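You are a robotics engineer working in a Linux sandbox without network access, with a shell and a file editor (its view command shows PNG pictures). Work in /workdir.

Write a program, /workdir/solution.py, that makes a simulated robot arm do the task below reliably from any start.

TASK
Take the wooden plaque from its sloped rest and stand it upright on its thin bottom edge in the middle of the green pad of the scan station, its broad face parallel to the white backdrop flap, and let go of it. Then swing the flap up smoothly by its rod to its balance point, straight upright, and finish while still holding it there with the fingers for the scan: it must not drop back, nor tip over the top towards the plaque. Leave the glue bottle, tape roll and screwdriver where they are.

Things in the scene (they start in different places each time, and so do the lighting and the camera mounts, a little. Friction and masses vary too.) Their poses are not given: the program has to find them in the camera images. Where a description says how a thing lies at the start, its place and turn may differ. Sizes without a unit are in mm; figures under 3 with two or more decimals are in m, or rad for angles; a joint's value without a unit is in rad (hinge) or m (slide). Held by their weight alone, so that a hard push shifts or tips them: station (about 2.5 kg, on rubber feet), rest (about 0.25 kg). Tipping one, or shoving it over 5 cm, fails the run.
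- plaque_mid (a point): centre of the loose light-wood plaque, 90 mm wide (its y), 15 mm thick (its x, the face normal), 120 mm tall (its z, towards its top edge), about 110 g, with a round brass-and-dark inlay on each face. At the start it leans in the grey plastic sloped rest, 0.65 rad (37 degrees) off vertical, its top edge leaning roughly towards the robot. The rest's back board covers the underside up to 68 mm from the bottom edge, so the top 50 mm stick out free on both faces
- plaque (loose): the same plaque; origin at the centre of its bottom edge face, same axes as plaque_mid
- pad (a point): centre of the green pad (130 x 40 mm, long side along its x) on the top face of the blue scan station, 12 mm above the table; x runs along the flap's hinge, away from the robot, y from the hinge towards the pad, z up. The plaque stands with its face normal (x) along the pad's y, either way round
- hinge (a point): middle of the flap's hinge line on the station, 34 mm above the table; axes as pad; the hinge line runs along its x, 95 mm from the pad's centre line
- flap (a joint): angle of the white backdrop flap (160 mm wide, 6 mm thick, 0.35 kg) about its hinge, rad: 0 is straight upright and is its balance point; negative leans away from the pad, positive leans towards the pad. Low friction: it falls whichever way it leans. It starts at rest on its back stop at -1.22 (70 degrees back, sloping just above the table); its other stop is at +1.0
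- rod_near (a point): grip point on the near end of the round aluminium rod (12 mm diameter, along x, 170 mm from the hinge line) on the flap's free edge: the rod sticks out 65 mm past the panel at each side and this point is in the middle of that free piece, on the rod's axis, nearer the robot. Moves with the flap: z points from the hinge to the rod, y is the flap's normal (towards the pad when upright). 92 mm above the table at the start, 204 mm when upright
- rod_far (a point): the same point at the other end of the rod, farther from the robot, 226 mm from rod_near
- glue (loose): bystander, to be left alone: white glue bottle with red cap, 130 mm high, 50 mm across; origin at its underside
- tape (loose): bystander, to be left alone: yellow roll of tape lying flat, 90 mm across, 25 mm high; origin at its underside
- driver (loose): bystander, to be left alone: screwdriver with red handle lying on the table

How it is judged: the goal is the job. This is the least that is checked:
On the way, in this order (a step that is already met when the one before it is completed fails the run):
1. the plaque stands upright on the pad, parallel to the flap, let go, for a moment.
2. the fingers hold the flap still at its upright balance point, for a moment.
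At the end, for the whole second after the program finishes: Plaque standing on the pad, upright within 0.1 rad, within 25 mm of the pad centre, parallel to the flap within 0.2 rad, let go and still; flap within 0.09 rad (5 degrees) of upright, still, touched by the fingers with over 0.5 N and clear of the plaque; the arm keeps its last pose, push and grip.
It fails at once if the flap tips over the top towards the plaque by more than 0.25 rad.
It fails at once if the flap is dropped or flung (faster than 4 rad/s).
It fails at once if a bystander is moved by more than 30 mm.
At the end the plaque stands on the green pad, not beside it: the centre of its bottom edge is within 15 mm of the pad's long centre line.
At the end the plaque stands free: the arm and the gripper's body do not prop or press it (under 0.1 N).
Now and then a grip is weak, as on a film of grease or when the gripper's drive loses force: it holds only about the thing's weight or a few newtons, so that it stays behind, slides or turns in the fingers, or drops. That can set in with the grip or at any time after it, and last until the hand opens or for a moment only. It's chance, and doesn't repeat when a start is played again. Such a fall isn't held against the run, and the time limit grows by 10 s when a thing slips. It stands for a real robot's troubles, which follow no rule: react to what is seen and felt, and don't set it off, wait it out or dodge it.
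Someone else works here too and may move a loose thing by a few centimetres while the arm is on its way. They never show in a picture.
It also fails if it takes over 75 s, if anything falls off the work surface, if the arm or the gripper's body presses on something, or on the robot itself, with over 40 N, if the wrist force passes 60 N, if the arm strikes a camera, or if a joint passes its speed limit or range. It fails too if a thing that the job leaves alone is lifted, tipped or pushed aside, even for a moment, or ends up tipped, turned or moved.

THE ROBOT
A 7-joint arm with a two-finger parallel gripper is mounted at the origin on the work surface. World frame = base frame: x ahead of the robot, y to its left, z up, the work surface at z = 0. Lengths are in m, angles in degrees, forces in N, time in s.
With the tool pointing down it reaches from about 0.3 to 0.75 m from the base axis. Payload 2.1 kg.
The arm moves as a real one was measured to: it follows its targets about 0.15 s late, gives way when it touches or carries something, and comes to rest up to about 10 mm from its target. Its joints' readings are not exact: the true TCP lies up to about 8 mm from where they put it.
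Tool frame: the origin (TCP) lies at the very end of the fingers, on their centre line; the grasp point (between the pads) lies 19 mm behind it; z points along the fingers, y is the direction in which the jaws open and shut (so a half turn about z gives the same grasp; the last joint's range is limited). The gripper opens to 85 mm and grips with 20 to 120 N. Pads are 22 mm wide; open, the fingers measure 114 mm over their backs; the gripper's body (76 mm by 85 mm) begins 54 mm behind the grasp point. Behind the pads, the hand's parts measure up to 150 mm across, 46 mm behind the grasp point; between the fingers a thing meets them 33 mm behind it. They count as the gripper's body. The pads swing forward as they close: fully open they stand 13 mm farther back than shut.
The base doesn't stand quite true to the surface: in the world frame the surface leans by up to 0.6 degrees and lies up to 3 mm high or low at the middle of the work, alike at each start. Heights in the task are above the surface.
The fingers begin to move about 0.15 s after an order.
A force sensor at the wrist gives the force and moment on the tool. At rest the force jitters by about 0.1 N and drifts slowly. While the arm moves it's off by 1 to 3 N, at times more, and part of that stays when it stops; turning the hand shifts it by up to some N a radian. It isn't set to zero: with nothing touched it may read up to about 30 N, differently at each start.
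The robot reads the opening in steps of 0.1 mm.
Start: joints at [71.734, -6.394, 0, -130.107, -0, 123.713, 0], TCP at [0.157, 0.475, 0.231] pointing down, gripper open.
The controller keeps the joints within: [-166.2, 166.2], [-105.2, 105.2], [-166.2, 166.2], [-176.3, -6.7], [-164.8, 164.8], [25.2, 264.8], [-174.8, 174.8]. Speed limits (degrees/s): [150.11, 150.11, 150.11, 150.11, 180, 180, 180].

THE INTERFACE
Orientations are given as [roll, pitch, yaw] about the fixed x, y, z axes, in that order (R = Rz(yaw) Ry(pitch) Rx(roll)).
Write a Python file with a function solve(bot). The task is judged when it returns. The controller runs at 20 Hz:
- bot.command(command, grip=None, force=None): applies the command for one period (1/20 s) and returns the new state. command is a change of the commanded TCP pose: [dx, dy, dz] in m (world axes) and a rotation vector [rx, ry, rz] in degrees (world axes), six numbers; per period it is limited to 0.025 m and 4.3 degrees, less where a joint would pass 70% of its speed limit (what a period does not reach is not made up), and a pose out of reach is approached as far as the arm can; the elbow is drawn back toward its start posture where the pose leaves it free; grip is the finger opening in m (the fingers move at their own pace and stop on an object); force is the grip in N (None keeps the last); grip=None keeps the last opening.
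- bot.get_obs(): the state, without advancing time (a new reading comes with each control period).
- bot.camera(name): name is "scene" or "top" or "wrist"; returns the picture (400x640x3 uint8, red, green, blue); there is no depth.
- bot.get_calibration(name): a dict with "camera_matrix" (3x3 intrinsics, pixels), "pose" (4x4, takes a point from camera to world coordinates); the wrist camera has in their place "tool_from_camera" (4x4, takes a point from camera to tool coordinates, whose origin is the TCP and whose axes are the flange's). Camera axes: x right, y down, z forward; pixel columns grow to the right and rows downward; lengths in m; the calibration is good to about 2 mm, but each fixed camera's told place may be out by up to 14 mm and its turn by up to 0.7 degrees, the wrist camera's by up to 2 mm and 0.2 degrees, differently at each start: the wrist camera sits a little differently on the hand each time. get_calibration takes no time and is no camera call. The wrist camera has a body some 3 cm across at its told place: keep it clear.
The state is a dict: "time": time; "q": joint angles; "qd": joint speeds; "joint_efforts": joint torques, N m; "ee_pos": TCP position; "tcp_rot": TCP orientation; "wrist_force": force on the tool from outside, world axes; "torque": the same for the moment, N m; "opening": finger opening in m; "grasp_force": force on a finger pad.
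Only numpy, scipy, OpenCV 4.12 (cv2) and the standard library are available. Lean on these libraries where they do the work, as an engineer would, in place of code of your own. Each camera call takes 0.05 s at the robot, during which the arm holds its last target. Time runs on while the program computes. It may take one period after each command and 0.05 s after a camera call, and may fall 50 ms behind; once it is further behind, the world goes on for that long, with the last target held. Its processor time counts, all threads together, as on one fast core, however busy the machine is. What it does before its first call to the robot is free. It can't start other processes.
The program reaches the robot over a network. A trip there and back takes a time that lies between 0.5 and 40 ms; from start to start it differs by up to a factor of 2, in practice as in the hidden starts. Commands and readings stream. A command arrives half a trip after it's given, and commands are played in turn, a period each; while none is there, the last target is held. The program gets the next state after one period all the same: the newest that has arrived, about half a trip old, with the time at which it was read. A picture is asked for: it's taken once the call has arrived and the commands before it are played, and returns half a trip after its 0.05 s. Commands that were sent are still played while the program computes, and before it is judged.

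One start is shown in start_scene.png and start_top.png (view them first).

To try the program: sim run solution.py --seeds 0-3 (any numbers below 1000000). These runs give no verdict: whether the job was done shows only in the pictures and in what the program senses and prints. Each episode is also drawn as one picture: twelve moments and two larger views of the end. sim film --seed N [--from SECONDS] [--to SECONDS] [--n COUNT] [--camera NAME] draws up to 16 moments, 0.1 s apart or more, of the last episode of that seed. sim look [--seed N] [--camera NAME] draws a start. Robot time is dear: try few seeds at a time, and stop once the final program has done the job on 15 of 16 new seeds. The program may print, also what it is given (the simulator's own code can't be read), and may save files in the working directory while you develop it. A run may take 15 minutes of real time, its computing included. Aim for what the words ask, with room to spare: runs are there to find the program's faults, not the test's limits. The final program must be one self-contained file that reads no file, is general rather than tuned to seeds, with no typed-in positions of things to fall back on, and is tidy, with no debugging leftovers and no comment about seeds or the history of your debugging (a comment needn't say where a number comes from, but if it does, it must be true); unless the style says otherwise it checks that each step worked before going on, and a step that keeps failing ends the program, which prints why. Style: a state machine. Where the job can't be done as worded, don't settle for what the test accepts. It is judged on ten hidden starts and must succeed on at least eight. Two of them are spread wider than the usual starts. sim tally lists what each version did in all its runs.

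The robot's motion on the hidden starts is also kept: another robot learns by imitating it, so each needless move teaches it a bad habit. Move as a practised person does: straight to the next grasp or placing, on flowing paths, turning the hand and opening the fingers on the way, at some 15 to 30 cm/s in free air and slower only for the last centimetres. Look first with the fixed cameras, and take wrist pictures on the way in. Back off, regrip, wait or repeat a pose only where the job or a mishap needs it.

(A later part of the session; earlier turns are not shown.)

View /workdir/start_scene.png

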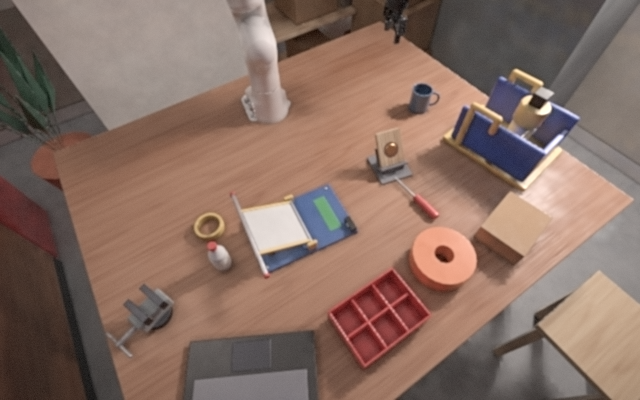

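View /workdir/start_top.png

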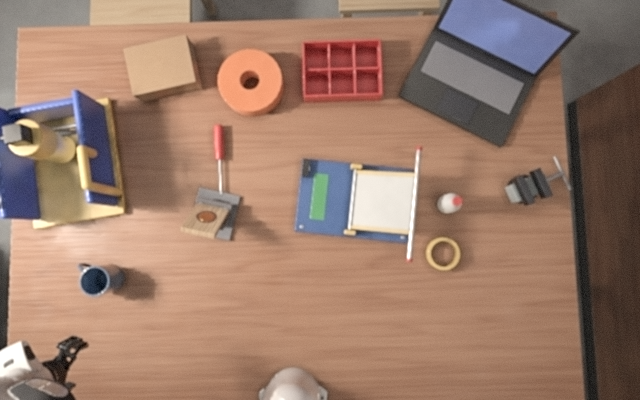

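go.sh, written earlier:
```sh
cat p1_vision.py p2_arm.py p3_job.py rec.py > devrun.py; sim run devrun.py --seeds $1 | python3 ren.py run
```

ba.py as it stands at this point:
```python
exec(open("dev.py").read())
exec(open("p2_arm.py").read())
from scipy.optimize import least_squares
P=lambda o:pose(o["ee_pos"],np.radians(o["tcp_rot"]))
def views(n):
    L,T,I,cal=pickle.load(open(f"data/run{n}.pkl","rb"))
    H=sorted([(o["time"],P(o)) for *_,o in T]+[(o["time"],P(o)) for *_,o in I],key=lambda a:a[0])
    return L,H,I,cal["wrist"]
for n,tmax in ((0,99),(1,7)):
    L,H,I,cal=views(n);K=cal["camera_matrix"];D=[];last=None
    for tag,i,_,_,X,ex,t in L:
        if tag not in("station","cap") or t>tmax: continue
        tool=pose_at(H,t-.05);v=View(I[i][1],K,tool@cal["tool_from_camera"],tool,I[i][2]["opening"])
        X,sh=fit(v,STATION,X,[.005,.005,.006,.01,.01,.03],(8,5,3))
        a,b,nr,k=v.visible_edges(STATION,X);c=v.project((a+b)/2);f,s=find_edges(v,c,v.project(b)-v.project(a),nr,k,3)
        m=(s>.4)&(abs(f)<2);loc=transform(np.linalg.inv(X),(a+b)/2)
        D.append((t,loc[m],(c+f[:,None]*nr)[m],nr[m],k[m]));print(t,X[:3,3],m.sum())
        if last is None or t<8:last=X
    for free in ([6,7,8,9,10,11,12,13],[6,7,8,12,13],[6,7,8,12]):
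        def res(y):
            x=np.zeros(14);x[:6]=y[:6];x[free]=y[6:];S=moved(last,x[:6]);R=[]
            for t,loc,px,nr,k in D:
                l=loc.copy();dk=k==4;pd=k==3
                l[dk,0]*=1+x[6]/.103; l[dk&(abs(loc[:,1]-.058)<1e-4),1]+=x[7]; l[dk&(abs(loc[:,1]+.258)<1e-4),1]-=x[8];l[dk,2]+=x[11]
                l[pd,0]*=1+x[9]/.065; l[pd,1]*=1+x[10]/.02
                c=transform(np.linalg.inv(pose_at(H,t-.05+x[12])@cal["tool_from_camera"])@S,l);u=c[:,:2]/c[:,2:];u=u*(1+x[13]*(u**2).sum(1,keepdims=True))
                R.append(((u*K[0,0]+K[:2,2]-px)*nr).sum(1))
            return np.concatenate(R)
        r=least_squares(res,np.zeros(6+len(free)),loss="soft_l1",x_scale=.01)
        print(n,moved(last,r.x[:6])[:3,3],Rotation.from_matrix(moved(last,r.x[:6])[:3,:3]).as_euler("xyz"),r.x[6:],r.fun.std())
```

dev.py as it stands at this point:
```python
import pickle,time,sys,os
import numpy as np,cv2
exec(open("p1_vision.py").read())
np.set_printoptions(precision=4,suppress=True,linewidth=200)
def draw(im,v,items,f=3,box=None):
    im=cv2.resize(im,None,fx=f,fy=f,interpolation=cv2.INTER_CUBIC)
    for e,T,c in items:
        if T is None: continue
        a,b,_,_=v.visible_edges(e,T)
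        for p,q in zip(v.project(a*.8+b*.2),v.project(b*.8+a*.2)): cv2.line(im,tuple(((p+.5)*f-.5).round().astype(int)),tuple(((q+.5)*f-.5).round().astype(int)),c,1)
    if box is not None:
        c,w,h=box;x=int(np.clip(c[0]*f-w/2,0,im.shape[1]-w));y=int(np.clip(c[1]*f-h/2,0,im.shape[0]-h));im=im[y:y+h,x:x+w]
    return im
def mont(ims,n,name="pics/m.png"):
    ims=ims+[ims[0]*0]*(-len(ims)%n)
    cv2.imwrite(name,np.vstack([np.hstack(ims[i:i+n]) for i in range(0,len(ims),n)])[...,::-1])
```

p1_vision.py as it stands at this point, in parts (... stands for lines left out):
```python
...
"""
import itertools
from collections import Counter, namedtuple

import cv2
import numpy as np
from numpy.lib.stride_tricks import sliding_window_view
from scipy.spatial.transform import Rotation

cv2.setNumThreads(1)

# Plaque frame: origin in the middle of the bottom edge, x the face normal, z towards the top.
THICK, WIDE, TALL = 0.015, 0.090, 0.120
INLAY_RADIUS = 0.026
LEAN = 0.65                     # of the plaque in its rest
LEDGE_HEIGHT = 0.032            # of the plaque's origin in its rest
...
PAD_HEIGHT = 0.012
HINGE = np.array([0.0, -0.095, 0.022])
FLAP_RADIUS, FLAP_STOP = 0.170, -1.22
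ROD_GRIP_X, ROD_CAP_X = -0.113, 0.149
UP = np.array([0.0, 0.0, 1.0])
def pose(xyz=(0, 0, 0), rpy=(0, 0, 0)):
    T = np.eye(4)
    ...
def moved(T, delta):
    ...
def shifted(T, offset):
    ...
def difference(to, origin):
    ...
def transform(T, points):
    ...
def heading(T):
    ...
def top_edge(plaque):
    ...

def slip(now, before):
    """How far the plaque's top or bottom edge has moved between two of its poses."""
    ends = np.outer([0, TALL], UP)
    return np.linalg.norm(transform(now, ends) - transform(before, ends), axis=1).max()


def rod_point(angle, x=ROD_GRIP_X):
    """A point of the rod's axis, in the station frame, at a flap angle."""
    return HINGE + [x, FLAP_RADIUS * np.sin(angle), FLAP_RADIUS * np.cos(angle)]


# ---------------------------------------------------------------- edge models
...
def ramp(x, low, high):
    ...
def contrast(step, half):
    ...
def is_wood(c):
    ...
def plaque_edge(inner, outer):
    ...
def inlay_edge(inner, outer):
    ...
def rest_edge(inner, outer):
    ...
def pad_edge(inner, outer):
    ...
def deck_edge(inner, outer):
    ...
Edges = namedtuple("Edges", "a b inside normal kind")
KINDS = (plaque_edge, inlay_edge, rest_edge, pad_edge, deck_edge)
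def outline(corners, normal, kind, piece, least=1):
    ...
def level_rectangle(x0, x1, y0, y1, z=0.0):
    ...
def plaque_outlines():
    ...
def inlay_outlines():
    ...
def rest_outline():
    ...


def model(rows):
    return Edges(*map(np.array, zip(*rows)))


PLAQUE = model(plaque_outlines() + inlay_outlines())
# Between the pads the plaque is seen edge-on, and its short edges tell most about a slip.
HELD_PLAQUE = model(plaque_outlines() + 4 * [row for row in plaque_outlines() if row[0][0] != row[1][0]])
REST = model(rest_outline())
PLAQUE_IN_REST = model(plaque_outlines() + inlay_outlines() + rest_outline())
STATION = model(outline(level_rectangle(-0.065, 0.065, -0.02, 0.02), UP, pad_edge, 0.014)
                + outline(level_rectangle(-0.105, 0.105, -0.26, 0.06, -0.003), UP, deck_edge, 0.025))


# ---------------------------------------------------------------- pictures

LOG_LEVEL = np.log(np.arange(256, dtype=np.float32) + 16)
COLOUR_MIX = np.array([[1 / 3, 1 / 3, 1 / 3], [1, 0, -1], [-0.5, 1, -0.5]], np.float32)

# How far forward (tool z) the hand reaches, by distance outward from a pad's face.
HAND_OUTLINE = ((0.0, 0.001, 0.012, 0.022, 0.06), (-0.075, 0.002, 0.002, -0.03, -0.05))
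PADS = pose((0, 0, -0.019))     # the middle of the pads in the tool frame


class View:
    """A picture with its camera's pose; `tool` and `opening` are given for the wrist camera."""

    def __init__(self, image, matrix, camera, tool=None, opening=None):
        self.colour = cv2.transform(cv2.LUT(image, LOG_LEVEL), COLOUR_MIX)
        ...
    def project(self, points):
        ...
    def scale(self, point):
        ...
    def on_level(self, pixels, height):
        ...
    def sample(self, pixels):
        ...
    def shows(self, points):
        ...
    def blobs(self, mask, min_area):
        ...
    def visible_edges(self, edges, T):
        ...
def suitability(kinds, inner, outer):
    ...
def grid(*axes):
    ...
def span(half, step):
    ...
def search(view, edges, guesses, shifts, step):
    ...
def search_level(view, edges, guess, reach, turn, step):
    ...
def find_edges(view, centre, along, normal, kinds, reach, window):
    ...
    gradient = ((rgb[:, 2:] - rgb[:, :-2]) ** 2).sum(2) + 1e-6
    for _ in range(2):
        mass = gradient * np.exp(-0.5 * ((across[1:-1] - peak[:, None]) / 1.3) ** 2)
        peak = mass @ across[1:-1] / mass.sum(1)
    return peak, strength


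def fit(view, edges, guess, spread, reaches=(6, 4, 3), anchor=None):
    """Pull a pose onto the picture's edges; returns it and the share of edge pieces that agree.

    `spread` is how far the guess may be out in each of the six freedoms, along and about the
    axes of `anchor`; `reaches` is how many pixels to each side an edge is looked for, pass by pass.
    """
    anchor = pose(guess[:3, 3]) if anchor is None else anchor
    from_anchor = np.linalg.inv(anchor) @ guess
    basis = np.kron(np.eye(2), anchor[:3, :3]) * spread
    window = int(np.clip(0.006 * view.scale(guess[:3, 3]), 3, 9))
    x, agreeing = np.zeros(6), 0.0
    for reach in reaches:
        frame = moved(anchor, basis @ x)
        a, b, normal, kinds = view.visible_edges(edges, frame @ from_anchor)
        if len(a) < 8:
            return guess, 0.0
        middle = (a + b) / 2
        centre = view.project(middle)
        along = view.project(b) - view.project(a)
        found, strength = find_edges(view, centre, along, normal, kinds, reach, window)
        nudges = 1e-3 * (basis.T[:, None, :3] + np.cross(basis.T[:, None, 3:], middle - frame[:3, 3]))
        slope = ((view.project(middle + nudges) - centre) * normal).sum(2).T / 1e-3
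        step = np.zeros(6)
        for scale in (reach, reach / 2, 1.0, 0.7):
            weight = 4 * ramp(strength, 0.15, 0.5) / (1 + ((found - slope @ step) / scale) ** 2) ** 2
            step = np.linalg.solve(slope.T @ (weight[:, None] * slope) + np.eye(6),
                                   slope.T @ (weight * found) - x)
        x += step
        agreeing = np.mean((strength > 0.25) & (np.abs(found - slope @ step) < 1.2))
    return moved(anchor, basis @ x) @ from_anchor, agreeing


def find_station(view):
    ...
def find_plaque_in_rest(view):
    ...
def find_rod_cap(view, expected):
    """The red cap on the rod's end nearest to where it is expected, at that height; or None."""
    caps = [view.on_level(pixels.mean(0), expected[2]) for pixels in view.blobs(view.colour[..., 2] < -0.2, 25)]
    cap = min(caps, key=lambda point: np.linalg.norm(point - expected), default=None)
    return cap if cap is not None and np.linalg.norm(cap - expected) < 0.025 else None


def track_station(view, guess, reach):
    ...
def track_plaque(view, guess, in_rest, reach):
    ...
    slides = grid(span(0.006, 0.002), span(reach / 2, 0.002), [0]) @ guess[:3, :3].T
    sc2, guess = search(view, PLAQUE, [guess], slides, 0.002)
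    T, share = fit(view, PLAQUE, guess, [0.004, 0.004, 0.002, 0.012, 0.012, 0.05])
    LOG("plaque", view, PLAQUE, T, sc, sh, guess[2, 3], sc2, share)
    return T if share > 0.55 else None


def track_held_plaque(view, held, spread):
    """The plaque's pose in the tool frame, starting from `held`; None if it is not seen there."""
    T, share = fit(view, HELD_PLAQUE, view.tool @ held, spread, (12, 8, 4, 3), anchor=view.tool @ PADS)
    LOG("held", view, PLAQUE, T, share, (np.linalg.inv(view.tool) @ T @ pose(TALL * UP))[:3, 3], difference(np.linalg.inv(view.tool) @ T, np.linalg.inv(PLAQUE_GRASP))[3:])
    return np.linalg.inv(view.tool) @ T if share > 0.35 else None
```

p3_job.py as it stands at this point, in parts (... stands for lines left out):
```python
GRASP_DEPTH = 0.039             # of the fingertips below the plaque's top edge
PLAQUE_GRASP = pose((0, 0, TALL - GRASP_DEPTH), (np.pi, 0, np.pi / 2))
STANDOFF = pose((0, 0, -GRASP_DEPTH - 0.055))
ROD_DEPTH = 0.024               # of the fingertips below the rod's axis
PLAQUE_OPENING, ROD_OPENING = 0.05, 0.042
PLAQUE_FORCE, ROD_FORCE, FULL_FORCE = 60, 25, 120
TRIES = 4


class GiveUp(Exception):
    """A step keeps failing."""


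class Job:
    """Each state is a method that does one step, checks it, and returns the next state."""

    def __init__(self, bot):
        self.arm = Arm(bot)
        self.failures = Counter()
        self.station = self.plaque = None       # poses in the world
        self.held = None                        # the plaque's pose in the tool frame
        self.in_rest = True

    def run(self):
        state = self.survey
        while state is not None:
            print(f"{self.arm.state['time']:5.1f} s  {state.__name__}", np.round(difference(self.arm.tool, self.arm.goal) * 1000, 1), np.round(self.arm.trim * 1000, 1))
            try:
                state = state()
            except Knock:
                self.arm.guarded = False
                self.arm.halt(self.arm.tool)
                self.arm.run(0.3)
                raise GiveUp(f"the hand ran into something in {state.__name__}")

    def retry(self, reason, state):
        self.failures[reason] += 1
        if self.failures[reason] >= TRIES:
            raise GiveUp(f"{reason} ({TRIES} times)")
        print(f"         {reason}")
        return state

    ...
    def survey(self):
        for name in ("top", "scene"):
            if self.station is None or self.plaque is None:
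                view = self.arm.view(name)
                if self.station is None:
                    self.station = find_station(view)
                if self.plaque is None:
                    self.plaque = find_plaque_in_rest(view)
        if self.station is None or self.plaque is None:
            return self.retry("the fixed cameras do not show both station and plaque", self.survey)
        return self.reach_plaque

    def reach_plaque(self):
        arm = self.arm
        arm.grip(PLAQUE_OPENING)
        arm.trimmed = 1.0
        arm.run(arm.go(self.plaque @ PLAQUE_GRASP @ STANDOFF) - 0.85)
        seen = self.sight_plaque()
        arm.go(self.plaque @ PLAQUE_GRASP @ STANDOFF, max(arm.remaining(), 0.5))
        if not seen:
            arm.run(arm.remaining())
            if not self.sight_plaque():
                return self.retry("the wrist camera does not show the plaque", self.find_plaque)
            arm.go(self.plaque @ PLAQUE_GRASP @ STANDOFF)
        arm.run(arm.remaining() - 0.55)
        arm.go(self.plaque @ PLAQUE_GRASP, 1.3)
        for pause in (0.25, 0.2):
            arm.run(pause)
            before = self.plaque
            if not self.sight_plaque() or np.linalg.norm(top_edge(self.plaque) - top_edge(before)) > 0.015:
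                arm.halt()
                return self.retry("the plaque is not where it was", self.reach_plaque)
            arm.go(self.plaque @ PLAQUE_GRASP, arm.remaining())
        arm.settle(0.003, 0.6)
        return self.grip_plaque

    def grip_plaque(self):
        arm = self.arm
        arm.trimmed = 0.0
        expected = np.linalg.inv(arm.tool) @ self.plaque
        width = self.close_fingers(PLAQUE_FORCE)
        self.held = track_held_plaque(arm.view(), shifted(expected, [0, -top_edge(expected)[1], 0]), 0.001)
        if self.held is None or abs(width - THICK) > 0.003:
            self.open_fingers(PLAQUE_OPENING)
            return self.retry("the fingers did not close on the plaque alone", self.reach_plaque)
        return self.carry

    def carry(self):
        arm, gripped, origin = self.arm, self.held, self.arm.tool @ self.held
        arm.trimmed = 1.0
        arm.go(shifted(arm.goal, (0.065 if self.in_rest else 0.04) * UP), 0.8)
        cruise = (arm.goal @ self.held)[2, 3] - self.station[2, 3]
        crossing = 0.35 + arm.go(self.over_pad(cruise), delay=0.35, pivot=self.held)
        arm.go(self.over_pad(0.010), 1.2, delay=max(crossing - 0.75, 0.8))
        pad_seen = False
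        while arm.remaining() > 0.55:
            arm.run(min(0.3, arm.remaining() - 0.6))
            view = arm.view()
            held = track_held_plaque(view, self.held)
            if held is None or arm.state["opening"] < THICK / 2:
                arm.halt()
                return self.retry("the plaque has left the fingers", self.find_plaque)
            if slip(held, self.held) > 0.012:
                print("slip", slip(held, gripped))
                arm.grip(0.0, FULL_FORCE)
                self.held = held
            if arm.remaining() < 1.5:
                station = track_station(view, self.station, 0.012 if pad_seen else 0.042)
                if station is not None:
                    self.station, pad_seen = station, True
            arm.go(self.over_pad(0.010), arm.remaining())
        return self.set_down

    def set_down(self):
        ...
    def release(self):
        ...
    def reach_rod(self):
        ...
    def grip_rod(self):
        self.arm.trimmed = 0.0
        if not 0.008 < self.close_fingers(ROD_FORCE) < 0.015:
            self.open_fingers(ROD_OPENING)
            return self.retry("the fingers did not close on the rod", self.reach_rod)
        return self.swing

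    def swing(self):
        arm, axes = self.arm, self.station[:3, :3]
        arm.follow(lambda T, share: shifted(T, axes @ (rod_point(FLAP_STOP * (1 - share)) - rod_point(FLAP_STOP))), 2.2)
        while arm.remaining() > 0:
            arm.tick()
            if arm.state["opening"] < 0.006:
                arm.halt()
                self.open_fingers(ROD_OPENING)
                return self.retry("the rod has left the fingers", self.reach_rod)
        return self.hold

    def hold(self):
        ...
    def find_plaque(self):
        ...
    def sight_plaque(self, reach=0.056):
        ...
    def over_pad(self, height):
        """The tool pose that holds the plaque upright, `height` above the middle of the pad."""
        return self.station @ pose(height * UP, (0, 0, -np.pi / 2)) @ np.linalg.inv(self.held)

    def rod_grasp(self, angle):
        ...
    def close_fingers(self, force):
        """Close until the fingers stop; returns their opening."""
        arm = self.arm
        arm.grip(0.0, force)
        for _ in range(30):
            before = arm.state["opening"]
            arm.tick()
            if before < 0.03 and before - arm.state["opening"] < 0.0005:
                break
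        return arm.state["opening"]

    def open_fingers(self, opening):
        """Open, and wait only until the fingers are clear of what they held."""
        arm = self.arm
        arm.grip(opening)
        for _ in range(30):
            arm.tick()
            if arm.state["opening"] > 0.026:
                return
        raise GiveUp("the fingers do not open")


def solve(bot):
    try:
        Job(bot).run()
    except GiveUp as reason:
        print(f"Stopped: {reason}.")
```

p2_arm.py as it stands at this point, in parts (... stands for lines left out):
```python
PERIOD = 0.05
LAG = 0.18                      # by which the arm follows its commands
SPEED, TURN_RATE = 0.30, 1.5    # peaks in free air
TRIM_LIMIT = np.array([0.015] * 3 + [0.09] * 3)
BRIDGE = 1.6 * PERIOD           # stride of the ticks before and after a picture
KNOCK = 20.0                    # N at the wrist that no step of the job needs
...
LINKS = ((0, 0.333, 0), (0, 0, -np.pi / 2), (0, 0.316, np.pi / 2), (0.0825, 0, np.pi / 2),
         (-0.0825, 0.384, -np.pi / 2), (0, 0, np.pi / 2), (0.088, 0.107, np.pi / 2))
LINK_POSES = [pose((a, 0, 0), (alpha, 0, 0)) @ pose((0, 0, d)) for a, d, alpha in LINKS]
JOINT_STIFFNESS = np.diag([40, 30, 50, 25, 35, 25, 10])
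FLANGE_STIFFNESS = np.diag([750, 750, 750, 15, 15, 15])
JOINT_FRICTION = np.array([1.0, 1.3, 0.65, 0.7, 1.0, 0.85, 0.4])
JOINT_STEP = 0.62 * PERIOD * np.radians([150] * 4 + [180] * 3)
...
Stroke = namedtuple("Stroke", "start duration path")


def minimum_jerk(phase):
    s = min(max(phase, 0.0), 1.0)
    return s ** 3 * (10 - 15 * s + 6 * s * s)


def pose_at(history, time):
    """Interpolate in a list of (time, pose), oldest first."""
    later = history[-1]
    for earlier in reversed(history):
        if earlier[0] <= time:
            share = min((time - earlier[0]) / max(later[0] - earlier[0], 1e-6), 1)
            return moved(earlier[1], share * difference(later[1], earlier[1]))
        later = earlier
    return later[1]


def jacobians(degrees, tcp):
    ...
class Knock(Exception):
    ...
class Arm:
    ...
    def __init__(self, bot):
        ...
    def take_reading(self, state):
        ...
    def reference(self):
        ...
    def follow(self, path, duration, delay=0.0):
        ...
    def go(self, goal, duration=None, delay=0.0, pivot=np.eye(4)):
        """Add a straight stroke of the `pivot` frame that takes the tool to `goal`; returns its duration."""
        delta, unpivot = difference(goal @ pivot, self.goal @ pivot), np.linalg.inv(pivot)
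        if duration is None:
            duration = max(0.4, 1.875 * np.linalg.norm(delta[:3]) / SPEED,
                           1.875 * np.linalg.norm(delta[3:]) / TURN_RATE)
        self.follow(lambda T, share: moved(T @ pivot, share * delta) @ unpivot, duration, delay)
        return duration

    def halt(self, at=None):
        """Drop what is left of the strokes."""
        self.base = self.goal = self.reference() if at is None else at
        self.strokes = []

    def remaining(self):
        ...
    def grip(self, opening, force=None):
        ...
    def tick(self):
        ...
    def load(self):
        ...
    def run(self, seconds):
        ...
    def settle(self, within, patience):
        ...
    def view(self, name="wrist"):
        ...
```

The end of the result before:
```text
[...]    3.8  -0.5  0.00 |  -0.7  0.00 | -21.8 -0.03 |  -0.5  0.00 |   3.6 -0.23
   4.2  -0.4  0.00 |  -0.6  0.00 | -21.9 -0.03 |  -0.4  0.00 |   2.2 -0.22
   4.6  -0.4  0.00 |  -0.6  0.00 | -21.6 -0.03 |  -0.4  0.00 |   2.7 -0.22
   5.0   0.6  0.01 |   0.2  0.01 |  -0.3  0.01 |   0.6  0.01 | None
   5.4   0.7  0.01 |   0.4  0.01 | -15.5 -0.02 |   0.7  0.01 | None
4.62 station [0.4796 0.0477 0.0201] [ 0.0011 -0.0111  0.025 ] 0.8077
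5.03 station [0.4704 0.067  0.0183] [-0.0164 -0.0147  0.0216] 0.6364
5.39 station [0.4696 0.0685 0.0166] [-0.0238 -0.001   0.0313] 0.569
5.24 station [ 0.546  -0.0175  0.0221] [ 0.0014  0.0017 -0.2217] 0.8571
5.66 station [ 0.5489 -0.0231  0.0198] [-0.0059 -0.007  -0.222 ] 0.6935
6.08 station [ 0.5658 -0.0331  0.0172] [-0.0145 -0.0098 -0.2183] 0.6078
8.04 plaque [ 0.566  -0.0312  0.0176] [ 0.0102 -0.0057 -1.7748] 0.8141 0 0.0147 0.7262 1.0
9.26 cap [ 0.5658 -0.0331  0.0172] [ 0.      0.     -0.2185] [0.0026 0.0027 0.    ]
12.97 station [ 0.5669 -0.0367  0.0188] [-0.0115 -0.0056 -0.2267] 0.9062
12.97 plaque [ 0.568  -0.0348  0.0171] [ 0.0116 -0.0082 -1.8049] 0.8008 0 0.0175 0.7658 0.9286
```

```bash
cd /workdir; cat > t11.py <<'E'
exec(open("ba.py").read().split("for n,tmax")[0])
from scipy.ndimage import gaussian_filter1d
PLAQUE_GRASP = pose((0, 0, TALL - .039), (np.pi, 0, np.pi / 2));LOG=lambda *a:0
np.set_printoptions(precision=1)
STRIP=np.array([(0,y,TALL) for y in np.arange(-.0475,.004,.0004)])
SL=grid(np.arange(-.015,.04,.001),span(.5,.01))
def slid(dz,a): return moved(PADS,[0,0,dz,0,a,0])@np.linalg.inv(PADS)
SLIPS=np.array([slid(*s) for s in SL])
def grain(view,held,slips):
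    pts=transform(held,STRIP);P=view.projection@view.tool@slips
    h=P[:,1:,:3]@pts.T+P[:,1:,3:];rows=h[:,0]/h[:,1]
    col=int(round(view.project(transform(view.tool,pts.mean(0)))[0]))
    line=view.colour[:,col-10:col+11].mean(1)@[1,-1,4]
    band=gaussian_filter1d(line,1)-gaussian_filter1d(line,3.5);band=np.tanh(band/.03);band[338:]=0
    g=np.interp(rows,np.arange(400),band);g-=g.mean(1,keepdims=True)
    return g/(np.linalg.norm(g,axis=1,keepdims=True)+1e-6)
for n in sys.argv[1:]:
    L,H,I,cal=views(n);K=cal["camera_matrix"];g=None
    for tag,i,_,_,X,ex,t in L:
        tool=pose_at(H,t-.05)
        if tag!="held": continue
        v=View(I[i][1],K,tool@cal["tool_from_camera"],tool,I[i][2]["opening"])
        if g is None:
            g=np.linalg.inv(tool)@X;ref=grain(v,g,np.eye(4)[None])[0];print(n);continue
        t0=time.process_time();sc=grain(v,g,SLIPS)@ref;k=sc.argmax();far=(abs(SL[:,0]-SL[k,0])>.007)|(abs(SL[:,1]-SL[k,1])>.08)
        print("   %.1f  %.1f %.2f  ncc %.2f  second %.2f %s  %.0f ms"%(t,SL[k,0]*1e3,SL[k,1],sc[k],sc[far].max(),SL[far][sc[far].argmax()]*[1e3,100],(time.process_time()-t0)*1e3))
E
python3 t11.py 0 1 2 3
```

```text
0
   4.2  0.0 0.00  ncc 0.99  second 0.48 [-7.  8.]  54 ms
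   4.6  0.0 0.00  ncc 0.97  second 0.48 [-7.  8.]  116 ms
   5.0  0.0 0.00  ncc 0.94  second 0.49 [-15.  -3.]  70 ms
   5.4  0.0 0.00  ncc 0.96  second 0.51 [-7.  9.]  58 ms
   5.8  0.0 0.01  ncc 0.75  second 0.41 [10.  0.]  64 ms
   6.2  0.0 0.02  ncc 0.62  second 0.45 [ 7. -6.]  57 ms
   6.7  2.0 0.01  ncc 0.67  second 0.47 [ 9. -7.]  70 ms
1
   4.3  0.0 0.00  ncc 0.99  second 0.63 [ 17. -12.]  163 ms
   4.8  0.0 0.00  ncc 0.98  second 0.58 [ 17. -12.]  174 ms
   5.2  0.0 -0.02  ncc 0.88  second 0.67 [ 16. -13.]  80 ms
   5.6  0.0 -0.02  ncc 0.86  second 0.70 [ 16. -14.]  89 ms
   6.0  -1.0 -0.02  ncc 0.75  second 0.63 [ 15. -13.]  83 ms
   6.1  -1.0 -0.02  ncc 0.74  second 0.63 [ 15. -13.]  106 ms
2
   4.0  0.0 0.00  ncc 0.99  second 0.56 [  0. -32.]  82 ms
   4.4  -1.0 0.01  ncc 0.95  second 0.60 [ -1. -31.]  81 ms
   4.8  -1.0 0.01  ncc 0.95  second 0.60 [ -1. -31.]  81 ms
   5.2  1.0 -0.01  ncc 0.93  second 0.56 [-10. -20.]  83 ms
   5.7  0.0 0.02  ncc 0.70  second 0.49 [ -9. -21.]  77 ms
   6.1  -1.0 0.05  ncc 0.57  second 0.54 [ -9. -19.]  82 ms
3
   3.4  0.0 0.00  ncc 0.99  second 0.54 [22.  0.]  85 ms
   3.8  0.0 0.00  ncc 0.95  second 0.53 [22.  0.]  81 ms
   4.2  0.0 0.00  ncc 0.93  second 0.53 [-11. -31.]  99 ms
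   4.6  0.0 0.00  ncc 0.95  second 0.53 [22.  0.]  85 ms
   5.0  1.0 -0.01  ncc 0.78  second 0.44 [4. 9.]  110 ms
   5.4  1.0 -0.01  ncc 0.77  second 0.45 [-14.   7.]  95 ms
```

```bash
cd /workdir; python3 - <<'E'
s=open("p1_vision.py").read()
a=s.index("# Between the pads the plaque is seen");b=s.index("REST = model(rest")
s=s[:a]+s[b:]
s=s.replace("PADS = pose((0, 0, -0.019))     # the middle of the pads in the tool frame\n","")
a=s.index("def slip(");b=s.index("def rod_point")
s=s[:a]+s[b:]
# fit() no longer needs an anchor
s=s.replace(", anchor=None):","):").replace('''along and about the
    axes of `anchor`; `reaches` is how many pixels to each side an edge is looked for, pass by pass.''','''along and about
    the world's axes; `reaches` is how many pixels to each side an edge is looked for, pass by pass.''')
s=s.replace('''    anchor = pose(guess[:3, 3]) if anchor is None else anchor
    from_anchor = np.linalg.inv(anchor) @ guess
    basis = np.kron(np.eye(2), anchor[:3, :3]) * spread
''','''    basis = np.diag(spread)
''').replace('''        frame = moved(anchor, basis @ x)
        a, b, normal, kinds = view.visible_edges(edges, frame @ from_anchor)''','''        T = moved(guess, basis @ x)
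        a, b, normal, kinds = view.visible_edges(edges, T)''').replace("middle - frame[:3, 3]))\n","middle - T[:3, 3]))\n").replace("moved(anchor, basis @ x) @ from_anchor","moved(guess, basis @ x)").replace("basis.T[:, None","basis[:, None")
s=s.replace("from scipy.spatial","from scipy.ndimage import gaussian_filter1d\nfrom scipy.spatial")
s=s.replace("< 0.025 else None","< 0.055 else None")
a=s.index("def track_held_plaque")
s=s[:a]+'''def find_upright_plaque(view, near, reach):
    """A plaque standing within `reach` of a pose, at that pose's height and at any turn; or None."""
    guess = pose(near[:3, 3], (0, 0, heading(near)))
    sc, guess = search_level(view, PLAQUE, guess, reach, np.pi / 2, 0.007)
    T, share = fit(view, PLAQUE, guess, [0.005, 0.005, 0.005, 0.01, 0.01, 0.05], (3, 2))
    LOG("upright", view, PLAQUE, T, sc, share)
    return T if share > 0.6 else None


class GripWatch:
    """Follows the plaque between the pads by the wood grain on its top edge.

    `held` is the plaque's pose in the tool frame.  It can slide along the fingers and turn
    about the middle of the pads, which stretches and shifts the grain in the wrist picture.
    """

    STRIP = grid([0], np.arange(-WIDE / 2 - 0.0025, 0.004, 0.0006), [TALL])
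    SLIPS = np.array([pose((0, 0, slide - 0.019), (0, turn, 0)) @ pose((0, 0, 0.019))
                      for slide, turn in grid(np.arange(-0.008, 0.036, 0.001), span(0.3, 0.015))])
    PALM_ROW = 338

    def __init__(self, view, held):
        self.held = held
        self.pattern = self.grain(view, np.eye(4)[None])[0]

    def grain(self, view, slips):
        points = transform(self.held, self.STRIP)
        column = int(view.project(transform(view.tool, points.mean(0)))[0])
        line = view.colour[:self.PALM_ROW, column - 9:column + 10].mean(1) @ [1, -1, 4]
        stripes = np.tanh((gaussian_filter1d(line, 1) - gaussian_filter1d(line, 3.5)) / 0.03)
        h = (view.projection @ view.tool @ slips)[:, 1:] @ np.insert(points, 3, 1, axis=1).T
        patterns = np.interp(h[:, 0] / h[:, 1], np.arange(self.PALM_ROW), stripes, 0, 0)
        return patterns / (np.linalg.norm(patterns, axis=1, keepdims=True) + 1e-6)

    def slipped(self, view):
        """Update `held` from a new picture; True if the plaque has moved since the last one."""
        unmoved = self.grain(view, np.eye(4)[None])[0] @ self.pattern
        matches = self.grain(view, self.SLIPS) @ self.pattern
        before = self.held
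        if matches.max() > max(0.6, unmoved + 0.1):
            self.held = self.SLIPS[matches.argmax()] @ before
        self.pattern = self.grain(view, np.eye(4)[None])[0]
        change = difference(self.held, before)
        LOG("held", view, PLAQUE, view.tool @ self.held, unmoved, matches.max(), difference(self.SLIPS[matches.argmax()] @ before, before)[[2, 4]])
        return matches.max() < 0.4 or abs(change[2]) > 0.0035 or abs(change[4]) > 0.05
'''
open("p1_vision.py","w").write(s)
E
cat > p3_job.py <<'E'


# ---------------------------------------------------------------- the job

GRASP_DEPTH = 0.039             # of the fingertips below the plaque's top edge
PLAQUE_GRASP = pose((0, 0, TALL - GRASP_DEPTH), (np.pi, 0, np.pi / 2))
STANDOFF = pose((0, 0, -GRASP_DEPTH - 0.055))
ON_PAD = pose(rpy=(0, 0, -np.pi / 2))
HOVER = 0.010                   # of the plaque above the pad, where the slow descent begins
ROD_DEPTH = 0.024               # of the fingertips below the rod's axis
PLAQUE_OPENING, ROD_OPENING = 0.05, 0.042
PLAQUE_FORCE, ROD_FORCE, FULL_FORCE, WEAK_FORCE = 60, 25, 120, 10
LEVEL_ONLY = np.array([1, 1, 0, 1, 1, 1])
TRIES = 4


class GiveUp(Exception):
    """A step keeps failing, or the job cannot go on."""


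class Job:
    """Each state is a method that does one step, checks it, and returns the next state.

    survey > reach_plaque > straddle_plaque > grip_plaque > lift > carry > set_down > release
    > reach_rod > grip_rod > swing > hold; the other states deal with mishaps.
    """

    def __init__(self, bot):
        self.arm = Arm(bot)
        self.failures = Counter()
        self.station = self.plaque = None       # poses in the world
        self.rest = None                        # the plaque's pose when it leans in the rest
        self.in_rest = True
        self.watch = None                       # while the plaque is in the fingers

    def run(self):
        state = self.survey
        while state is not None:
            print(f"{self.arm.state['time']:5.1f} s  {state.__name__}")
            try:
                state = state()
            except Knock:
                self.arm.halt(self.arm.tool)
                state = self.retry("the hand ran into something", self.back_off)

    def retry(self, reason, state):
        self.failures[reason] += 1
        if self.failures[reason] >= TRIES:
            raise GiveUp(f"{reason} ({TRIES} times)")
        print(f"         {reason}")
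        return state

    # ---- the plaque

    def survey(self):
        for name in ("top", "scene"):
            view = self.arm.view(name)
            if self.station is None:
                self.station = find_station(view)
            if self.plaque is None:
                self.plaque = self.rest = find_plaque_in_rest(view)
            if self.station is not None and self.plaque is not None:
                return self.reach_plaque
        return self.retry("the fixed cameras do not show both station and plaque", self.survey)

    def reach_plaque(self):
        arm = self.arm
        arm.grip(PLAQUE_OPENING)
        arm.trimmed = 1
        arm.go(self.plaque @ PLAQUE_GRASP @ STANDOFF)
        for time_left in (0.85, 0.0):
            arm.run(arm.remaining() - time_left)
            if self.sight_plaque(0.056):
                arm.steer(self.plaque @ PLAQUE_GRASP @ STANDOFF)
                arm.run(arm.remaining() - 0.55)
                return self.straddle_plaque
        return self.retry("the wrist camera does not show the plaque", self.find_plaque)

    def straddle_plaque(self):
        arm = self.arm
        arm.go(self.plaque @ PLAQUE_GRASP, 1.3)
        for pause in (0.25, 0.2):
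            arm.run(pause)
            before = top_edge(self.plaque)
            if not self.sight_plaque(0.056) or np.linalg.norm(top_edge(self.plaque) - before) > 0.015:
                arm.halt()
                return self.retry("the plaque is not where it was", self.reach_plaque)
            arm.steer(self.plaque @ PLAQUE_GRASP)
        arm.settle(0.003, 0.6)
        return self.grip_plaque

    def grip_plaque(self):
        arm = self.arm
        arm.trimmed = 0
        nominal = np.linalg.inv(PLAQUE_GRASP)
        error = difference(np.linalg.inv(arm.tool) @ self.plaque, nominal)
        if abs(self.close_fingers(PLAQUE_FORCE) - THICK) > 0.003:
            self.open_fingers(PLAQUE_OPENING)
            return self.retry("the fingers did not close on the plaque alone", self.reach_plaque)
        # The pads square the plaque up; only its errors in their plane remain.
        self.watch = GripWatch(arm.view(), moved(nominal, error * [1, 0, 1, 0, 1, 0]))
        if arm.state["grasp_force"] < WEAK_FORCE:
            return self.retry("the grip on the plaque is weak", self.regrip)
        return self.lift

    def lift(self):
        """Draw the plaque out along its own length, so that it stays seated if the grip fails."""
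        arm = self.arm
        arm.trimmed = 1
        arm.go(shifted(arm.goal, self.plaque[:3, :3] @ ([0.008, 0, 0.075] if self.in_rest else [0, 0, 0.055])), 0.85)
        arm.run(0.4)
        if self.watch.slipped(arm.view()) or arm.state["grasp_force"] < WEAK_FORCE:
            arm.halt()
            return self.retry("the plaque slips as it is lifted", self.regrip)
        return self.carry

    def carry(self):
        arm, watch = self.arm, self.watch
        arm.trimmed = 1
        cruise = max((arm.goal @ watch.held)[2, 3] - self.station[2, 3], HOVER)
        crossing = arm.go(self.over_pad(cruise), pivot=watch.held)
        arm.go(self.over_pad(HOVER), 1.2, delay=max(crossing - 0.75, 0.3))
        while arm.remaining() > 0.6:
            arm.run(arm.remaining() - 0.65 if arm.remaining() < 1.1 else 0.3)
            view = arm.view()
            if arm.state["opening"] < THICK / 2:
                arm.halt()
                return self.retry("the plaque has left the fingers", self.find_plaque)
            if watch.slipped(view) or arm.state["grasp_force"] < WEAK_FORCE:
                print("         the plaque slips: gripping harder")
                arm.grip(0.0, FULL_FORCE)
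            self.plaque = view.tool @ watch.held
            if arm.remaining() < 1.5:
                self.sight_station(view)
            arm.steer(self.over_pad(HOVER), watch.held)
        return self.set_down

    def set_down(self):
        arm, watch = self.arm, self.watch
        arm.go(self.over_pad(-0.03), 2.6)
        forces, checked = [], False
        while arm.remaining() > 0:
            arm.tick()
            self.plaque = arm.tool @ watch.held
            gap = self.plaque[2, 3] - self.station[2, 3]
            forces.append(arm.load()[2])
            if arm.state["opening"] < THICK / 2:
                arm.halt()
                return self.retry("the plaque has left the fingers", self.find_plaque)
            if forces[-1] - np.median(forces[-10:]) > (2.5 if gap < HOVER else 6.0):
                print("contact", (np.linalg.inv(self.station) @ arm.tool @ watch.held)[:3, 3], difference(self.plaque, self.station @ ON_PAD)[3:], np.round(forces[-6:], 1))
                arm.stop_descent()
                return self.release
            if gap < HOVER + 0.005 and not checked:
                view, before, checked = arm.view(), self.station, True
                watch.slipped(view)
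                if not self.sight_station(view) or np.linalg.norm(difference(self.station, before)[:2]) > 0.007:
                    arm.halt()
                    return self.retry("the pad is not where it was", self.carry)
                arm.trimmed = LEVEL_ONLY
        raise GiveUp("the plaque does not come to stand on the pad")

    def release(self):
        """Let go, rise clear, and check on the way up that the plaque stands where it should."""
        arm = self.arm
        self.watch, self.in_rest = None, False
        self.plaque = pose([*self.plaque[:2, 3], self.station[2, 3]], (0, 0, heading(self.plaque)))
        self.open_fingers(ROD_OPENING)
        arm.trimmed = 1
        arm.go(shifted(arm.goal, 0.068 * UP), 0.7)
        arm.run(0.35)
        view = arm.view()
        self.sight_station(view)
        if not self.sight_plaque(0.016, view):
            return self.retry("the plaque is not seen standing", self.find_plaque)
        if not self.plaque_placed():
            return self.retry("the plaque stands off the pad's middle", self.reach_plaque)
        return self.reach_rod

    # ---- the flap

    def reach_rod(self):
        arm = self.arm
        arm.trimmed = 1
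        above = max(arm.goal[2, 3] - self.rod_grasp()[2, 3], 0.06)
        crossing = arm.go(shifted(self.rod_grasp(), above * UP))
        arm.go(self.rod_grasp(), 1.2, delay=max(crossing - 0.6, 0.4))
        for time_left, allowed in ((0.95, 0.06), (0.6, 0.012)):
            arm.run(arm.remaining() - time_left)
            before = self.rod_grasp()
            if not self.sight_rod() or np.linalg.norm(difference(self.rod_grasp(), before)[:3]) > allowed:
                arm.halt()
                return self.retry("the rod is not where it was", self.reach_rod)
            arm.steer(self.rod_grasp())
        arm.settle(0.003, 0.6)
        return self.grip_rod

    def grip_rod(self):
        arm = self.arm
        arm.trimmed = 0
        self.close_fingers(ROD_FORCE)
        if not self.rod_gripped():
            self.open_fingers(ROD_OPENING)
            return self.retry("the fingers did not close on the rod", self.reach_rod)
        if arm.state["grasp_force"] < WEAK_FORCE:
            self.open_fingers(ROD_OPENING)
            return self.retry("the grip on the rod is weak", self.grip_rod)
        return self.swing

    def swing(self):
        arm = self.arm
        self.turn_flap(FLAP_STOP, 0.0)
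        while arm.remaining() > 0:
            arm.tick()
            if not self.rod_gripped():
                arm.halt()
                self.open_fingers(ROD_OPENING)
                return self.retry("the rod has left the fingers", self.reach_rod)
            if arm.remaining() < 0.8:
                arm.trimmed = np.array([0, 1, 0, 0, 0, 0])
        arm.run(0.25)
        return self.hold

    def hold(self):
        arm = self.arm
        arm.trimmed = 0
        view = arm.view()
        if not self.rod_gripped():
            self.open_fingers(ROD_OPENING)
            return self.retry("the rod has left the fingers", self.reach_rod)
        self.sight_station(view)
        rod = transform(np.linalg.inv(self.station) @ arm.tool, -ROD_DEPTH * UP) - HINGE
        angle = np.arcsin(np.clip(rod[1] / FLAP_RADIUS, -1, 1))
        if abs(angle) > 0.04:
            self.turn_flap(angle, 0.0)
            arm.run(arm.remaining() + 0.25)
            return self.retry("the flap is not quite upright", self.hold)
        if arm.state["grasp_force"] < 3:
            self.open_fingers(0.02)
            self.close_fingers(ROD_FORCE)
            return self.retry("the grip on the rod is weak", self.hold)
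        if self.sight_plaque(0.04, view) and not self.plaque_placed():
            return self.retry("the plaque stands off the pad's middle", self.lower_flap)
        print(f"Done: the plaque stands on the pad and the flap is held at {angle:+.3f} rad.")
        return None

    # ---- mishaps

    def regrip(self):
        """Set the plaque back where it was taken from and take it afresh."""
        arm = self.arm
        arm.go(self.plaque @ np.linalg.inv(self.watch.held))
        arm.run(arm.remaining() + 0.1)
        self.watch = None
        self.open_fingers(PLAQUE_OPENING)
        if not self.sight_plaque(0.016):
            return self.find_plaque
        arm.trimmed = 1
        arm.go(self.plaque @ PLAQUE_GRASP)
        arm.settle(0.003, 0.6)
        return self.grip_plaque

    def find_plaque(self):
        """Look for a plaque that has got away, leaning in its rest or standing somewhere."""
        arm = self.arm
        self.watch = None
        self.open_fingers(PLAQUE_OPENING)
        arm.go(arm.goal @ pose((0, 0, -max(0.0, 0.19 - arm.goal[2, 3]))))
        arm.run(arm.remaining() + 0.2)
        for name in ("wrist", "scene", "top"):
            view = arm.view(name)
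            upright = find_upright_plaque(view, shifted(self.plaque, UP * (self.station[2, 3] - PAD_HEIGHT / 2 - self.plaque[2, 3])), 0.09)
            if upright is not None:
                self.plaque, self.in_rest = upright, False
                return self.reach_rod if name == "wrist" and self.plaque_placed() else self.reach_plaque
        raise GiveUp("the plaque has fallen over, and lying flat it is too wide for the fingers")

    def lower_flap(self):
        arm = self.arm
        self.turn_flap(0.0, FLAP_STOP)
        arm.run(arm.remaining() + 0.2)
        self.open_fingers(ROD_OPENING)
        arm.go(shifted(arm.goal, 0.1 * UP))
        arm.run(arm.remaining() - 0.2)
        return self.reach_plaque

    def back_off(self):
        arm = self.arm
        arm.guarded = False
        arm.go(shifted(arm.goal, 0.02 * arm.load() / np.linalg.norm(arm.load())))
        arm.run(arm.remaining() + 0.2)
        arm.guarded = True
        if self.watch is not None:
            return self.carry
        if self.rod_gripped():
            raise GiveUp("the flap is jammed")
        return self.find_plaque

    # ---- looking

    def sight_plaque(self, reach, view=None):
        plaque = track_plaque(view or self.arm.view(), self.plaque, self.in_rest, reach)
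        if plaque is not None:
            self.plaque = plaque
        return plaque is not None

    def sight_station(self, view):
        station = track_station(view, self.station, 0.054)
        if station is not None:
            self.station = station
        return station is not None

    def sight_rod(self):
        """Place the station by the rod's near cap; only its turn is taken from its own edges."""
        view = self.arm.view()
        expected = transform(self.station, rod_point(FLAP_STOP, -ROD_CAP_X))
        cap = find_rod_cap(view, expected)
        if cap is None:
            return False
        LOG("cap", view, STATION, self.station, cap - expected)
        seen = track_station(view, shifted(self.station, cap - expected), 0.006)
        turned = pose(rpy=(0, 0, heading(self.station if seen is None else seen)))
        self.station = pose(cap) @ turned @ pose(-rod_point(FLAP_STOP, -ROD_CAP_X))
        return True

    def plaque_placed(self):
        error = difference(np.linalg.inv(self.station) @ self.plaque, ON_PAD)
        print("placed", error)
        return (np.abs(error) < [0.016, 0.010, 0.015, 0.08, 0.08, 0.13]).all()

    # ---- handling

    def over_pad(self, height):
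        """The tool pose that holds the plaque upright, `height` above the middle of the pad."""
        return self.station @ pose(height * UP) @ ON_PAD @ np.linalg.inv(self.watch.held)

    def rod_grasp(self):
        return self.station @ pose(rod_point(FLAP_STOP) - ROD_DEPTH * UP, (np.pi, 0, 0))

    def rod_gripped(self):
        return 0.007 < self.arm.state["opening"] < 0.02

    def turn_flap(self, start, end):
        """Lead the rod along its arc; the hand stays upright and the rod turns between the pads."""
        axes = self.station[:3, :3]

        def arc(T, share):
            return shifted(T, axes @ (rod_point(start + share * (end - start)) - rod_point(start)))

        self.arm.follow(arc, 0.5 + 1.4 * abs(end - start))

    def close_fingers(self, force):
        """Close until the fingers stop; returns their opening."""
        arm = self.arm
        arm.grip(0.0, force)
        arm.run(0.2)
        for _ in range(30):
            before = arm.state["opening"]
            arm.tick()
            if before < 0.03 and before - arm.state["opening"] < 0.0005:
                break
        return arm.state["opening"]

    def open_fingers(self, opening):
        """Open, and wait only until the fingers are clear of what they held."""
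        arm = self.arm
        arm.grip(opening)
        for _ in range(30):
            arm.tick()
            if arm.state["opening"] > min(0.026, opening - 0.001):
                return
        raise GiveUp("the fingers do not open")


def solve(bot):
    try:
        Job(bot).run()
    except GiveUp as reason:
        print(f"Stopped: {reason}.")
E
python3 - <<'E'
s=open("p2_arm.py").read()
s=s.replace('''    def halt(self''','''    def steer(self, goal, pivot=np.eye(4)):
        """Blend a corrected goal into the motion under way."""
        error = difference(goal @ pivot, self.goal @ pivot)
        self.go(goal, np.clip(self.remaining(), min(stroke_time(error), 0.25 + 10 * np.linalg.norm(error[:3])), 0.7), pivot=pivot)

    def stop_descent(self):
        """Stay at the height at which the hand has met something."""
        reference = self.reference()
        self.halt(shifted(reference, UP * (self.tool[2, 3] - reference[2, 3] - self.trim[2])))
        self.trimmed = 0

    def halt(self''')
s=s.replace('''        self.go(goal, np.clip(self.remaining(), min(stroke_time(error), 0.25 + 10 * np.linalg.norm(error[:3])), 0.7), pivot=pivot)''','''        self.go(goal, stroke_time(error) + 4 * np.linalg.norm(error[:3]), pivot=pivot)''')
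s=s.replace('''            duration = max(0.4, 1.875 * np.linalg.norm(delta[:3]) / SPEED,
                           1.875 * np.linalg.norm(delta[3:]) / TURN_RATE)
''','''            duration = stroke_time(delta)
''')
s=s.replace('''def pose_at(''','''def stroke_time(delta):
    """A minimum-jerk stroke peaks at 1.875 times its mean speed."""
    return max(0.45, 1.875 * np.linalg.norm(delta[:3]) / SPEED, 1.875 * np.linalg.norm(delta[3:]) / TURN_RATE)


def pose_at(''')
open("p2_arm.py","w").write(s)
E
sh go.sh 4-11
```

```text
seed 4: ran (14.89 s, 0.13 s of it while the program computed)
  peaks (forces smoothed over 0.04 s; joint_speed as a share of its limit): {'wrist_N': 6.98, 'joint_speed': 0.42}
  printed:
      0.0 s  survey
      0.1 s  reach_plaque
      1.3 s  straddle_plaque
      2.9 s  grip_plaque
      3.5 s  lift
      4.0 s  carry
      6.1 s  set_down
    contact [-0.0001  0.0018 -0.0003] [ 0.0102 -0.0005  0.0097] [-0.8 -0.9 -1.3 -0.9 -1.1  7.8]
      7.3 s  release
    placed [-0.001   0.002  -0.0043 -0.0137 -0.0145  0.0012]
      8.0 s  reach_rod
     10.4 s  grip_rod
     10.8 s  swing
     13.3 s  hold
    placed [ 0.0003  0.0025 -0.0053 -0.0068 -0.0087 -0.0351]
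    Done: the plaque stands on the pad and the flap is held at -0.016 rad.
seed 5: ran (60.88 s, 0.13 s of it while the program computed)
  peaks (forces smoothed over 0.04 s; joint_speed as a share of its limit): {'wrist_N': 11.21, 'joint_speed': 0.39}
  printed:
      0.0 s  survey
      0.1 s  reach_plaque
      1.4 s  straddle_plaque
      3.1 s  grip_plaque
      3.6 s  lift
      4.2 s  carry
      6.0 s  set_down
    contact [ 0.0008  0.0022 -0.0034] [ 0.011  -0.0019  0.0059] [-1.1 -1.1 -0.9 -0.9 -0.9  5.7]
      7.3 s  release
    placed [-0.0009  0.0027 -0.0024 -0.0181  0.0293  0.0089]
      8.0 s  reach_rod
     10.3 s  grip_rod
     10.8 s  swing
     13.3 s  hold
    placed [-0.0029  0.0132 -0.0018 -0.0299  0.0221  0.3029]
             the plaque stands off the pad's middle
     13.3 s  lower_flap
     16.5 s  reach_plaque
     17.9 s  straddle_plaque
     19.4 s  grip_plaque
     19.9 s  lift
     20.5 s  carry
     21.4 s  set_down
    contact [-0.0001  0.0003 -0.0024] [ 0.0032 -0.0012  0.0024] [-0.6 -0.9 -1.  -1.  -0.9  3.8]
     22.7 s  release
    placed [-0.0014  0.0003 -0.0028 -0.007   0.0318  0.0097]
     23.4 s  reach_rod
     25.7 s  grip_rod
     26.1 s  swing
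     28.6 s  hold
    placed [-0.0028  0.0111 -0.0026 -0.0215  0.0253  0.2913]
             the plaque stands off the pad's middle
     28.7 s  lower_flap
     31.9 s  reach_plaque
     33.2 s  straddle_plaque
     34.8 s  grip_plaque
     35.3 s  lift
     35.8 s  carry
     36.8 s  set_down
    contact [ 0.0003  0.0004 -0.0025] [ 0.0035 -0.0016  0.0017] [-0.7 -0.7 -1.1 -0.8 -0.6  2.5]
     38.0 s  release
    placed [-0.0009  0.0008 -0.005  -0.0186 -0.0128  0.0147]
     38.7 s  reach_rod
     41.1 s  grip_rod
     41.5 s  swing
     44.0 s  hold
    placed [-0.0014  0.0077 -0.0042 -0.0078 -0.0087  0.1705]
             the plaque stands off the pad's middle
     44.1 s  lower_flap
     47.3 s  reach_plaque
     48.5 s  straddle_plaque
     50.1 s  grip_plaque
     50.6 s  lift
     51.1 s  carry
     52.1 s  set_down
    contact [ 0.      0.0004 -0.0018] [ 0.004  -0.0005 -0.0019] [-1.1 -0.6 -1.1 -1.1 -0.8  7.2]
     53.3 s  release
    placed [-0.0003  0.0011 -0.0044 -0.0135  0.0326  0.0094]
     54.0 s  reach_rod
     56.3 s  grip_rod
     56.8 s  swing
     59.3 s  hold
    placed [-0.002   0.0109 -0.0024 -0.0242  0.0269  0.2774]
    Stopped: the plaque stands off the pad's middle (4 times).
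seed 6: ran (15.19 s, 0.14 s of it while the program computed)
  peaks (forces smoothed over 0.04 s; joint_speed as a share of its limit): {'wrist_N': 9.81, 'joint_speed': 0.42}
  printed:
      0.0 s  survey
      0.1 s  reach_plaque
      2.0 s  straddle_plaque
      3.3 s  grip_plaque
      3.9 s  lift
      4.4 s  carry
      6.4 s  set_down
    contact [-0.0002  0.0015 -0.0019] [ 0.0082 -0.0009  0.0071] [-0.7 -0.9 -0.9 -1.4 -1.5 16.9]
      7.6 s  release
    placed [-0.0003  0.0025 -0.0029 -0.0163  0.0212  0.0037]
      8.3 s  reach_rod
     10.7 s  grip_rod
     11.1 s  swing
     13.6 s  hold
    placed [-0.0001  0.0009 -0.0009 -0.023   0.0162 -0.0351]
    Done: the plaque stands on the pad and the flap is held at -0.024 rad.
seed 7: ran (33.63 s, 0.12 s of it while the program computed)
  peaks (forces smoothed over 0.04 s; joint_speed as a share of its limit): {'wrist_N': 11.0, 'joint_speed': 0.57}
  printed:
      0.0 s  survey
      0.1 s  reach_plaque
      1.5 s  straddle_plaque
      3.3 s  grip_plaque
      3.8 s  lift
      4.3 s  carry
      6.8 s  set_down
             the hand ran into something
      8.0 s  back_off
      8.6 s  carry
      9.6 s  set_down
    contact [ 0.0009  0.0014 -0.0024] [ 0.0051 -0.0005 -0.0003] [-0.7 -0.3 -0.5 -0.3 -0.5 16.4]
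     10.7 s  release
    placed [ 0.0029  0.0004 -0.004  -0.0108 -0.021   0.0012]
     11.5 s  reach_rod
     13.8 s  grip_rod
     14.2 s  swing
     16.7 s  hold
    placed [ 0.0026  0.006  -0.0036 -0.0161 -0.0265  0.1431]
             the plaque stands off the pad's middle
     16.8 s  lower_flap
     20.0 s  reach_plaque
     21.2 s  straddle_plaque
     22.8 s  grip_plaque
     23.4 s  lift
     23.9 s  carry
     24.8 s  set_down
    contact [ 0.0006 -0.0002 -0.003 ] [ 0.0015 -0.0017  0.0038] [-0.8 -0.9 -0.9 -1.  -0.9  3.4]
     26.1 s  release
    placed [-0.0002 -0.0011 -0.0028 -0.0124  0.0125 -0.0022]
     26.8 s  reach_rod
     29.1 s  grip_rod
     29.6 s  swing
     32.1 s  hold
    placed [ 0.      0.0021 -0.0033 -0.0139  0.0123  0.0454]
    Done: the plaque stands on the pad and the flap is held at -0.010 rad.
seed 8: ran (16.47 s, 0.07 s of it while the program computed)
  peaks (forces smoothed over 0.04 s; joint_speed as a share of its limit): {'wrist_N': 10.9, 'joint_speed': 0.39}; upsets: ['station was moved 16 mm at 6.2 s']
  printed:
      0.0 s  survey
      0.1 s  reach_plaque
      1.8 s  straddle_plaque
      3.3 s  grip_plaque
      3.9 s  lift
      4.4 s  carry
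      6.2 s  set_down
             the pad is not where it was
      6.8 s  carry
      7.8 s  set_down
    contact [-0.0013  0.0011  0.0013] [0.0032 0.0067 0.0047] [-0.8 -0.4 -0.9 -0.9 -0.8  2.2]
      8.8 s  release
    placed [-0.0054  0.0007 -0.0051 -0.0007 -0.0032  0.0018]
      9.6 s  reach_rod
     11.9 s  grip_rod
     12.4 s  swing
     14.9 s  hold
    placed [-0.0021  0.0011 -0.0048 -0.0075 -0.0086  0.0144]
    Done: the plaque stands on the pad and the flap is held at -0.016 rad.
seed 9: ran (15.57 s, 0.1 s of it while the program computed)
  peaks (forces smoothed over 0.04 s; joint_speed as a share of its limit): {'wrist_N': 9.1, 'joint_speed': 0.47}; upsets: ['station was moved 22 mm at 6.6 s']
  printed:
      0.0 s  survey
      0.1 s  reach_plaque
      1.7 s  straddle_plaque
      3.4 s  grip_plaque
      4.0 s  lift
      4.5 s  carry
      6.7 s  set_down
    contact [-0.0007  0.0029 -0.0006] [ 0.0129 -0.0031  0.0117] [-1.3 -1.2 -1.4 -1.7 -1.9 10.4]
      7.9 s  release
    placed [ 0.0004  0.0033 -0.0045  0.0004 -0.0099  0.0091]
      8.7 s  reach_rod
     11.0 s  grip_rod
     11.5 s  swing
     14.0 s  hold
    placed [ 0.0013  0.0027 -0.0033 -0.0001 -0.0102 -0.0621]
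    Done: the plaque stands on the pad and the flap is held at -0.021 rad.
seed 10: ran (15.57 s, 0.1 s of it while the program computed)
  peaks (forces smoothed over 0.04 s; joint_speed as a share of its limit): {'wrist_N': 10.38, 'joint_speed': 0.63}
  printed:
      0.0 s  survey
      0.1 s  reach_plaque
      1.6 s  straddle_plaque
      3.3 s  grip_plaque
      3.9 s  lift
      4.4 s  carry
      6.9 s  set_down
    contact [ 0.0006  0.0017 -0.0007] [ 0.0109 -0.0033  0.003 ] [-0.8 -0.8 -0.9 -0.9 -1.1  6.7]
      8.0 s  release
    placed [-0.0001 -0.0011 -0.0052 -0.0055 -0.012  -0.0012]
      8.7 s  reach_rod
     11.1 s  grip_rod
     11.5 s  swing
     14.0 s  hold
    placed [ 0.0016 -0.0009 -0.0034 -0.0075 -0.0123 -0.0768]
    Done: the plaque stands on the pad and the flap is held at -0.008 rad.
seed 11: ran (30.3 s, 0.1 s of it while the program computed)
  peaks (forces smoothed over 0.04 s; joint_speed as a share of its limit): {'wrist_N': 10.31, 'joint_speed': 0.39}
  printed:
      0.0 s  survey
      0.1 s  reach_plaque
      1.7 s  straddle_plaque
      3.0 s  grip_plaque
      3.6 s  lift
      4.1 s  carry
      6.2 s  set_down
    contact [ 0.0013  0.0018 -0.0034] [ 0.0101 -0.0069 -0.0019] [-1.  -1.1 -1.2 -1.7  1.   3.7]
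      7.5 s  release
    placed [ 0.0009  0.002  -0.004  -0.0155 -0.0119  0.004 ]
      8.2 s  reach_rod
     10.5 s  grip_rod
     10.9 s  swing
     13.4 s  hold
    placed [ 0.0005  0.0101 -0.0029 -0.0107 -0.0112  0.1968]
             the plaque stands off the pad's middle
     13.5 s  lower_flap
     16.7 s  reach_plaque
     18.0 s  straddle_plaque
     19.6 s  grip_plaque
     20.1 s  lift
     20.6 s  carry
     21.6 s  set_down
    contact [ 0.0008  0.0001 -0.0026] [ 0.0032 -0.0022  0.0006] [-1.4 -1.1 -1.4 -1.5 -1.7  1.4]
     22.8 s  release
    placed [ 0.0015 -0.0004 -0.0007 -0.017   0.0541 -0.0126]
     23.5 s  reach_rod
     25.8 s  grip_rod
     26.3 s  swing
     28.8 s  hold
    placed [-0.0007  0.0025 -0.     -0.0248  0.0498  0.0727]
    Done: the plaque stands on the pad and the flap is held at -0.022 rad.
seed 4 drawn, picture: /workdir/pics/film_37_4.png
seed 5 drawn, picture: /workdir/pics/film_37_5.png
seed 6 drawn, picture: /workdir/pics/film_37_6.png
seed 7 drawn, picture: /workdir/pics/film_37_7.png
seed 8 drawn, picture: /workdir/pics/film_37_8.png
seed 9 drawn, picture: /workdir/pics/film_37_9.png
seed 10 drawn, picture: /workdir/pics/film_37_10.png
seed 11 drawn, picture: /workdir/pics/film_37_11.png
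8 run
```

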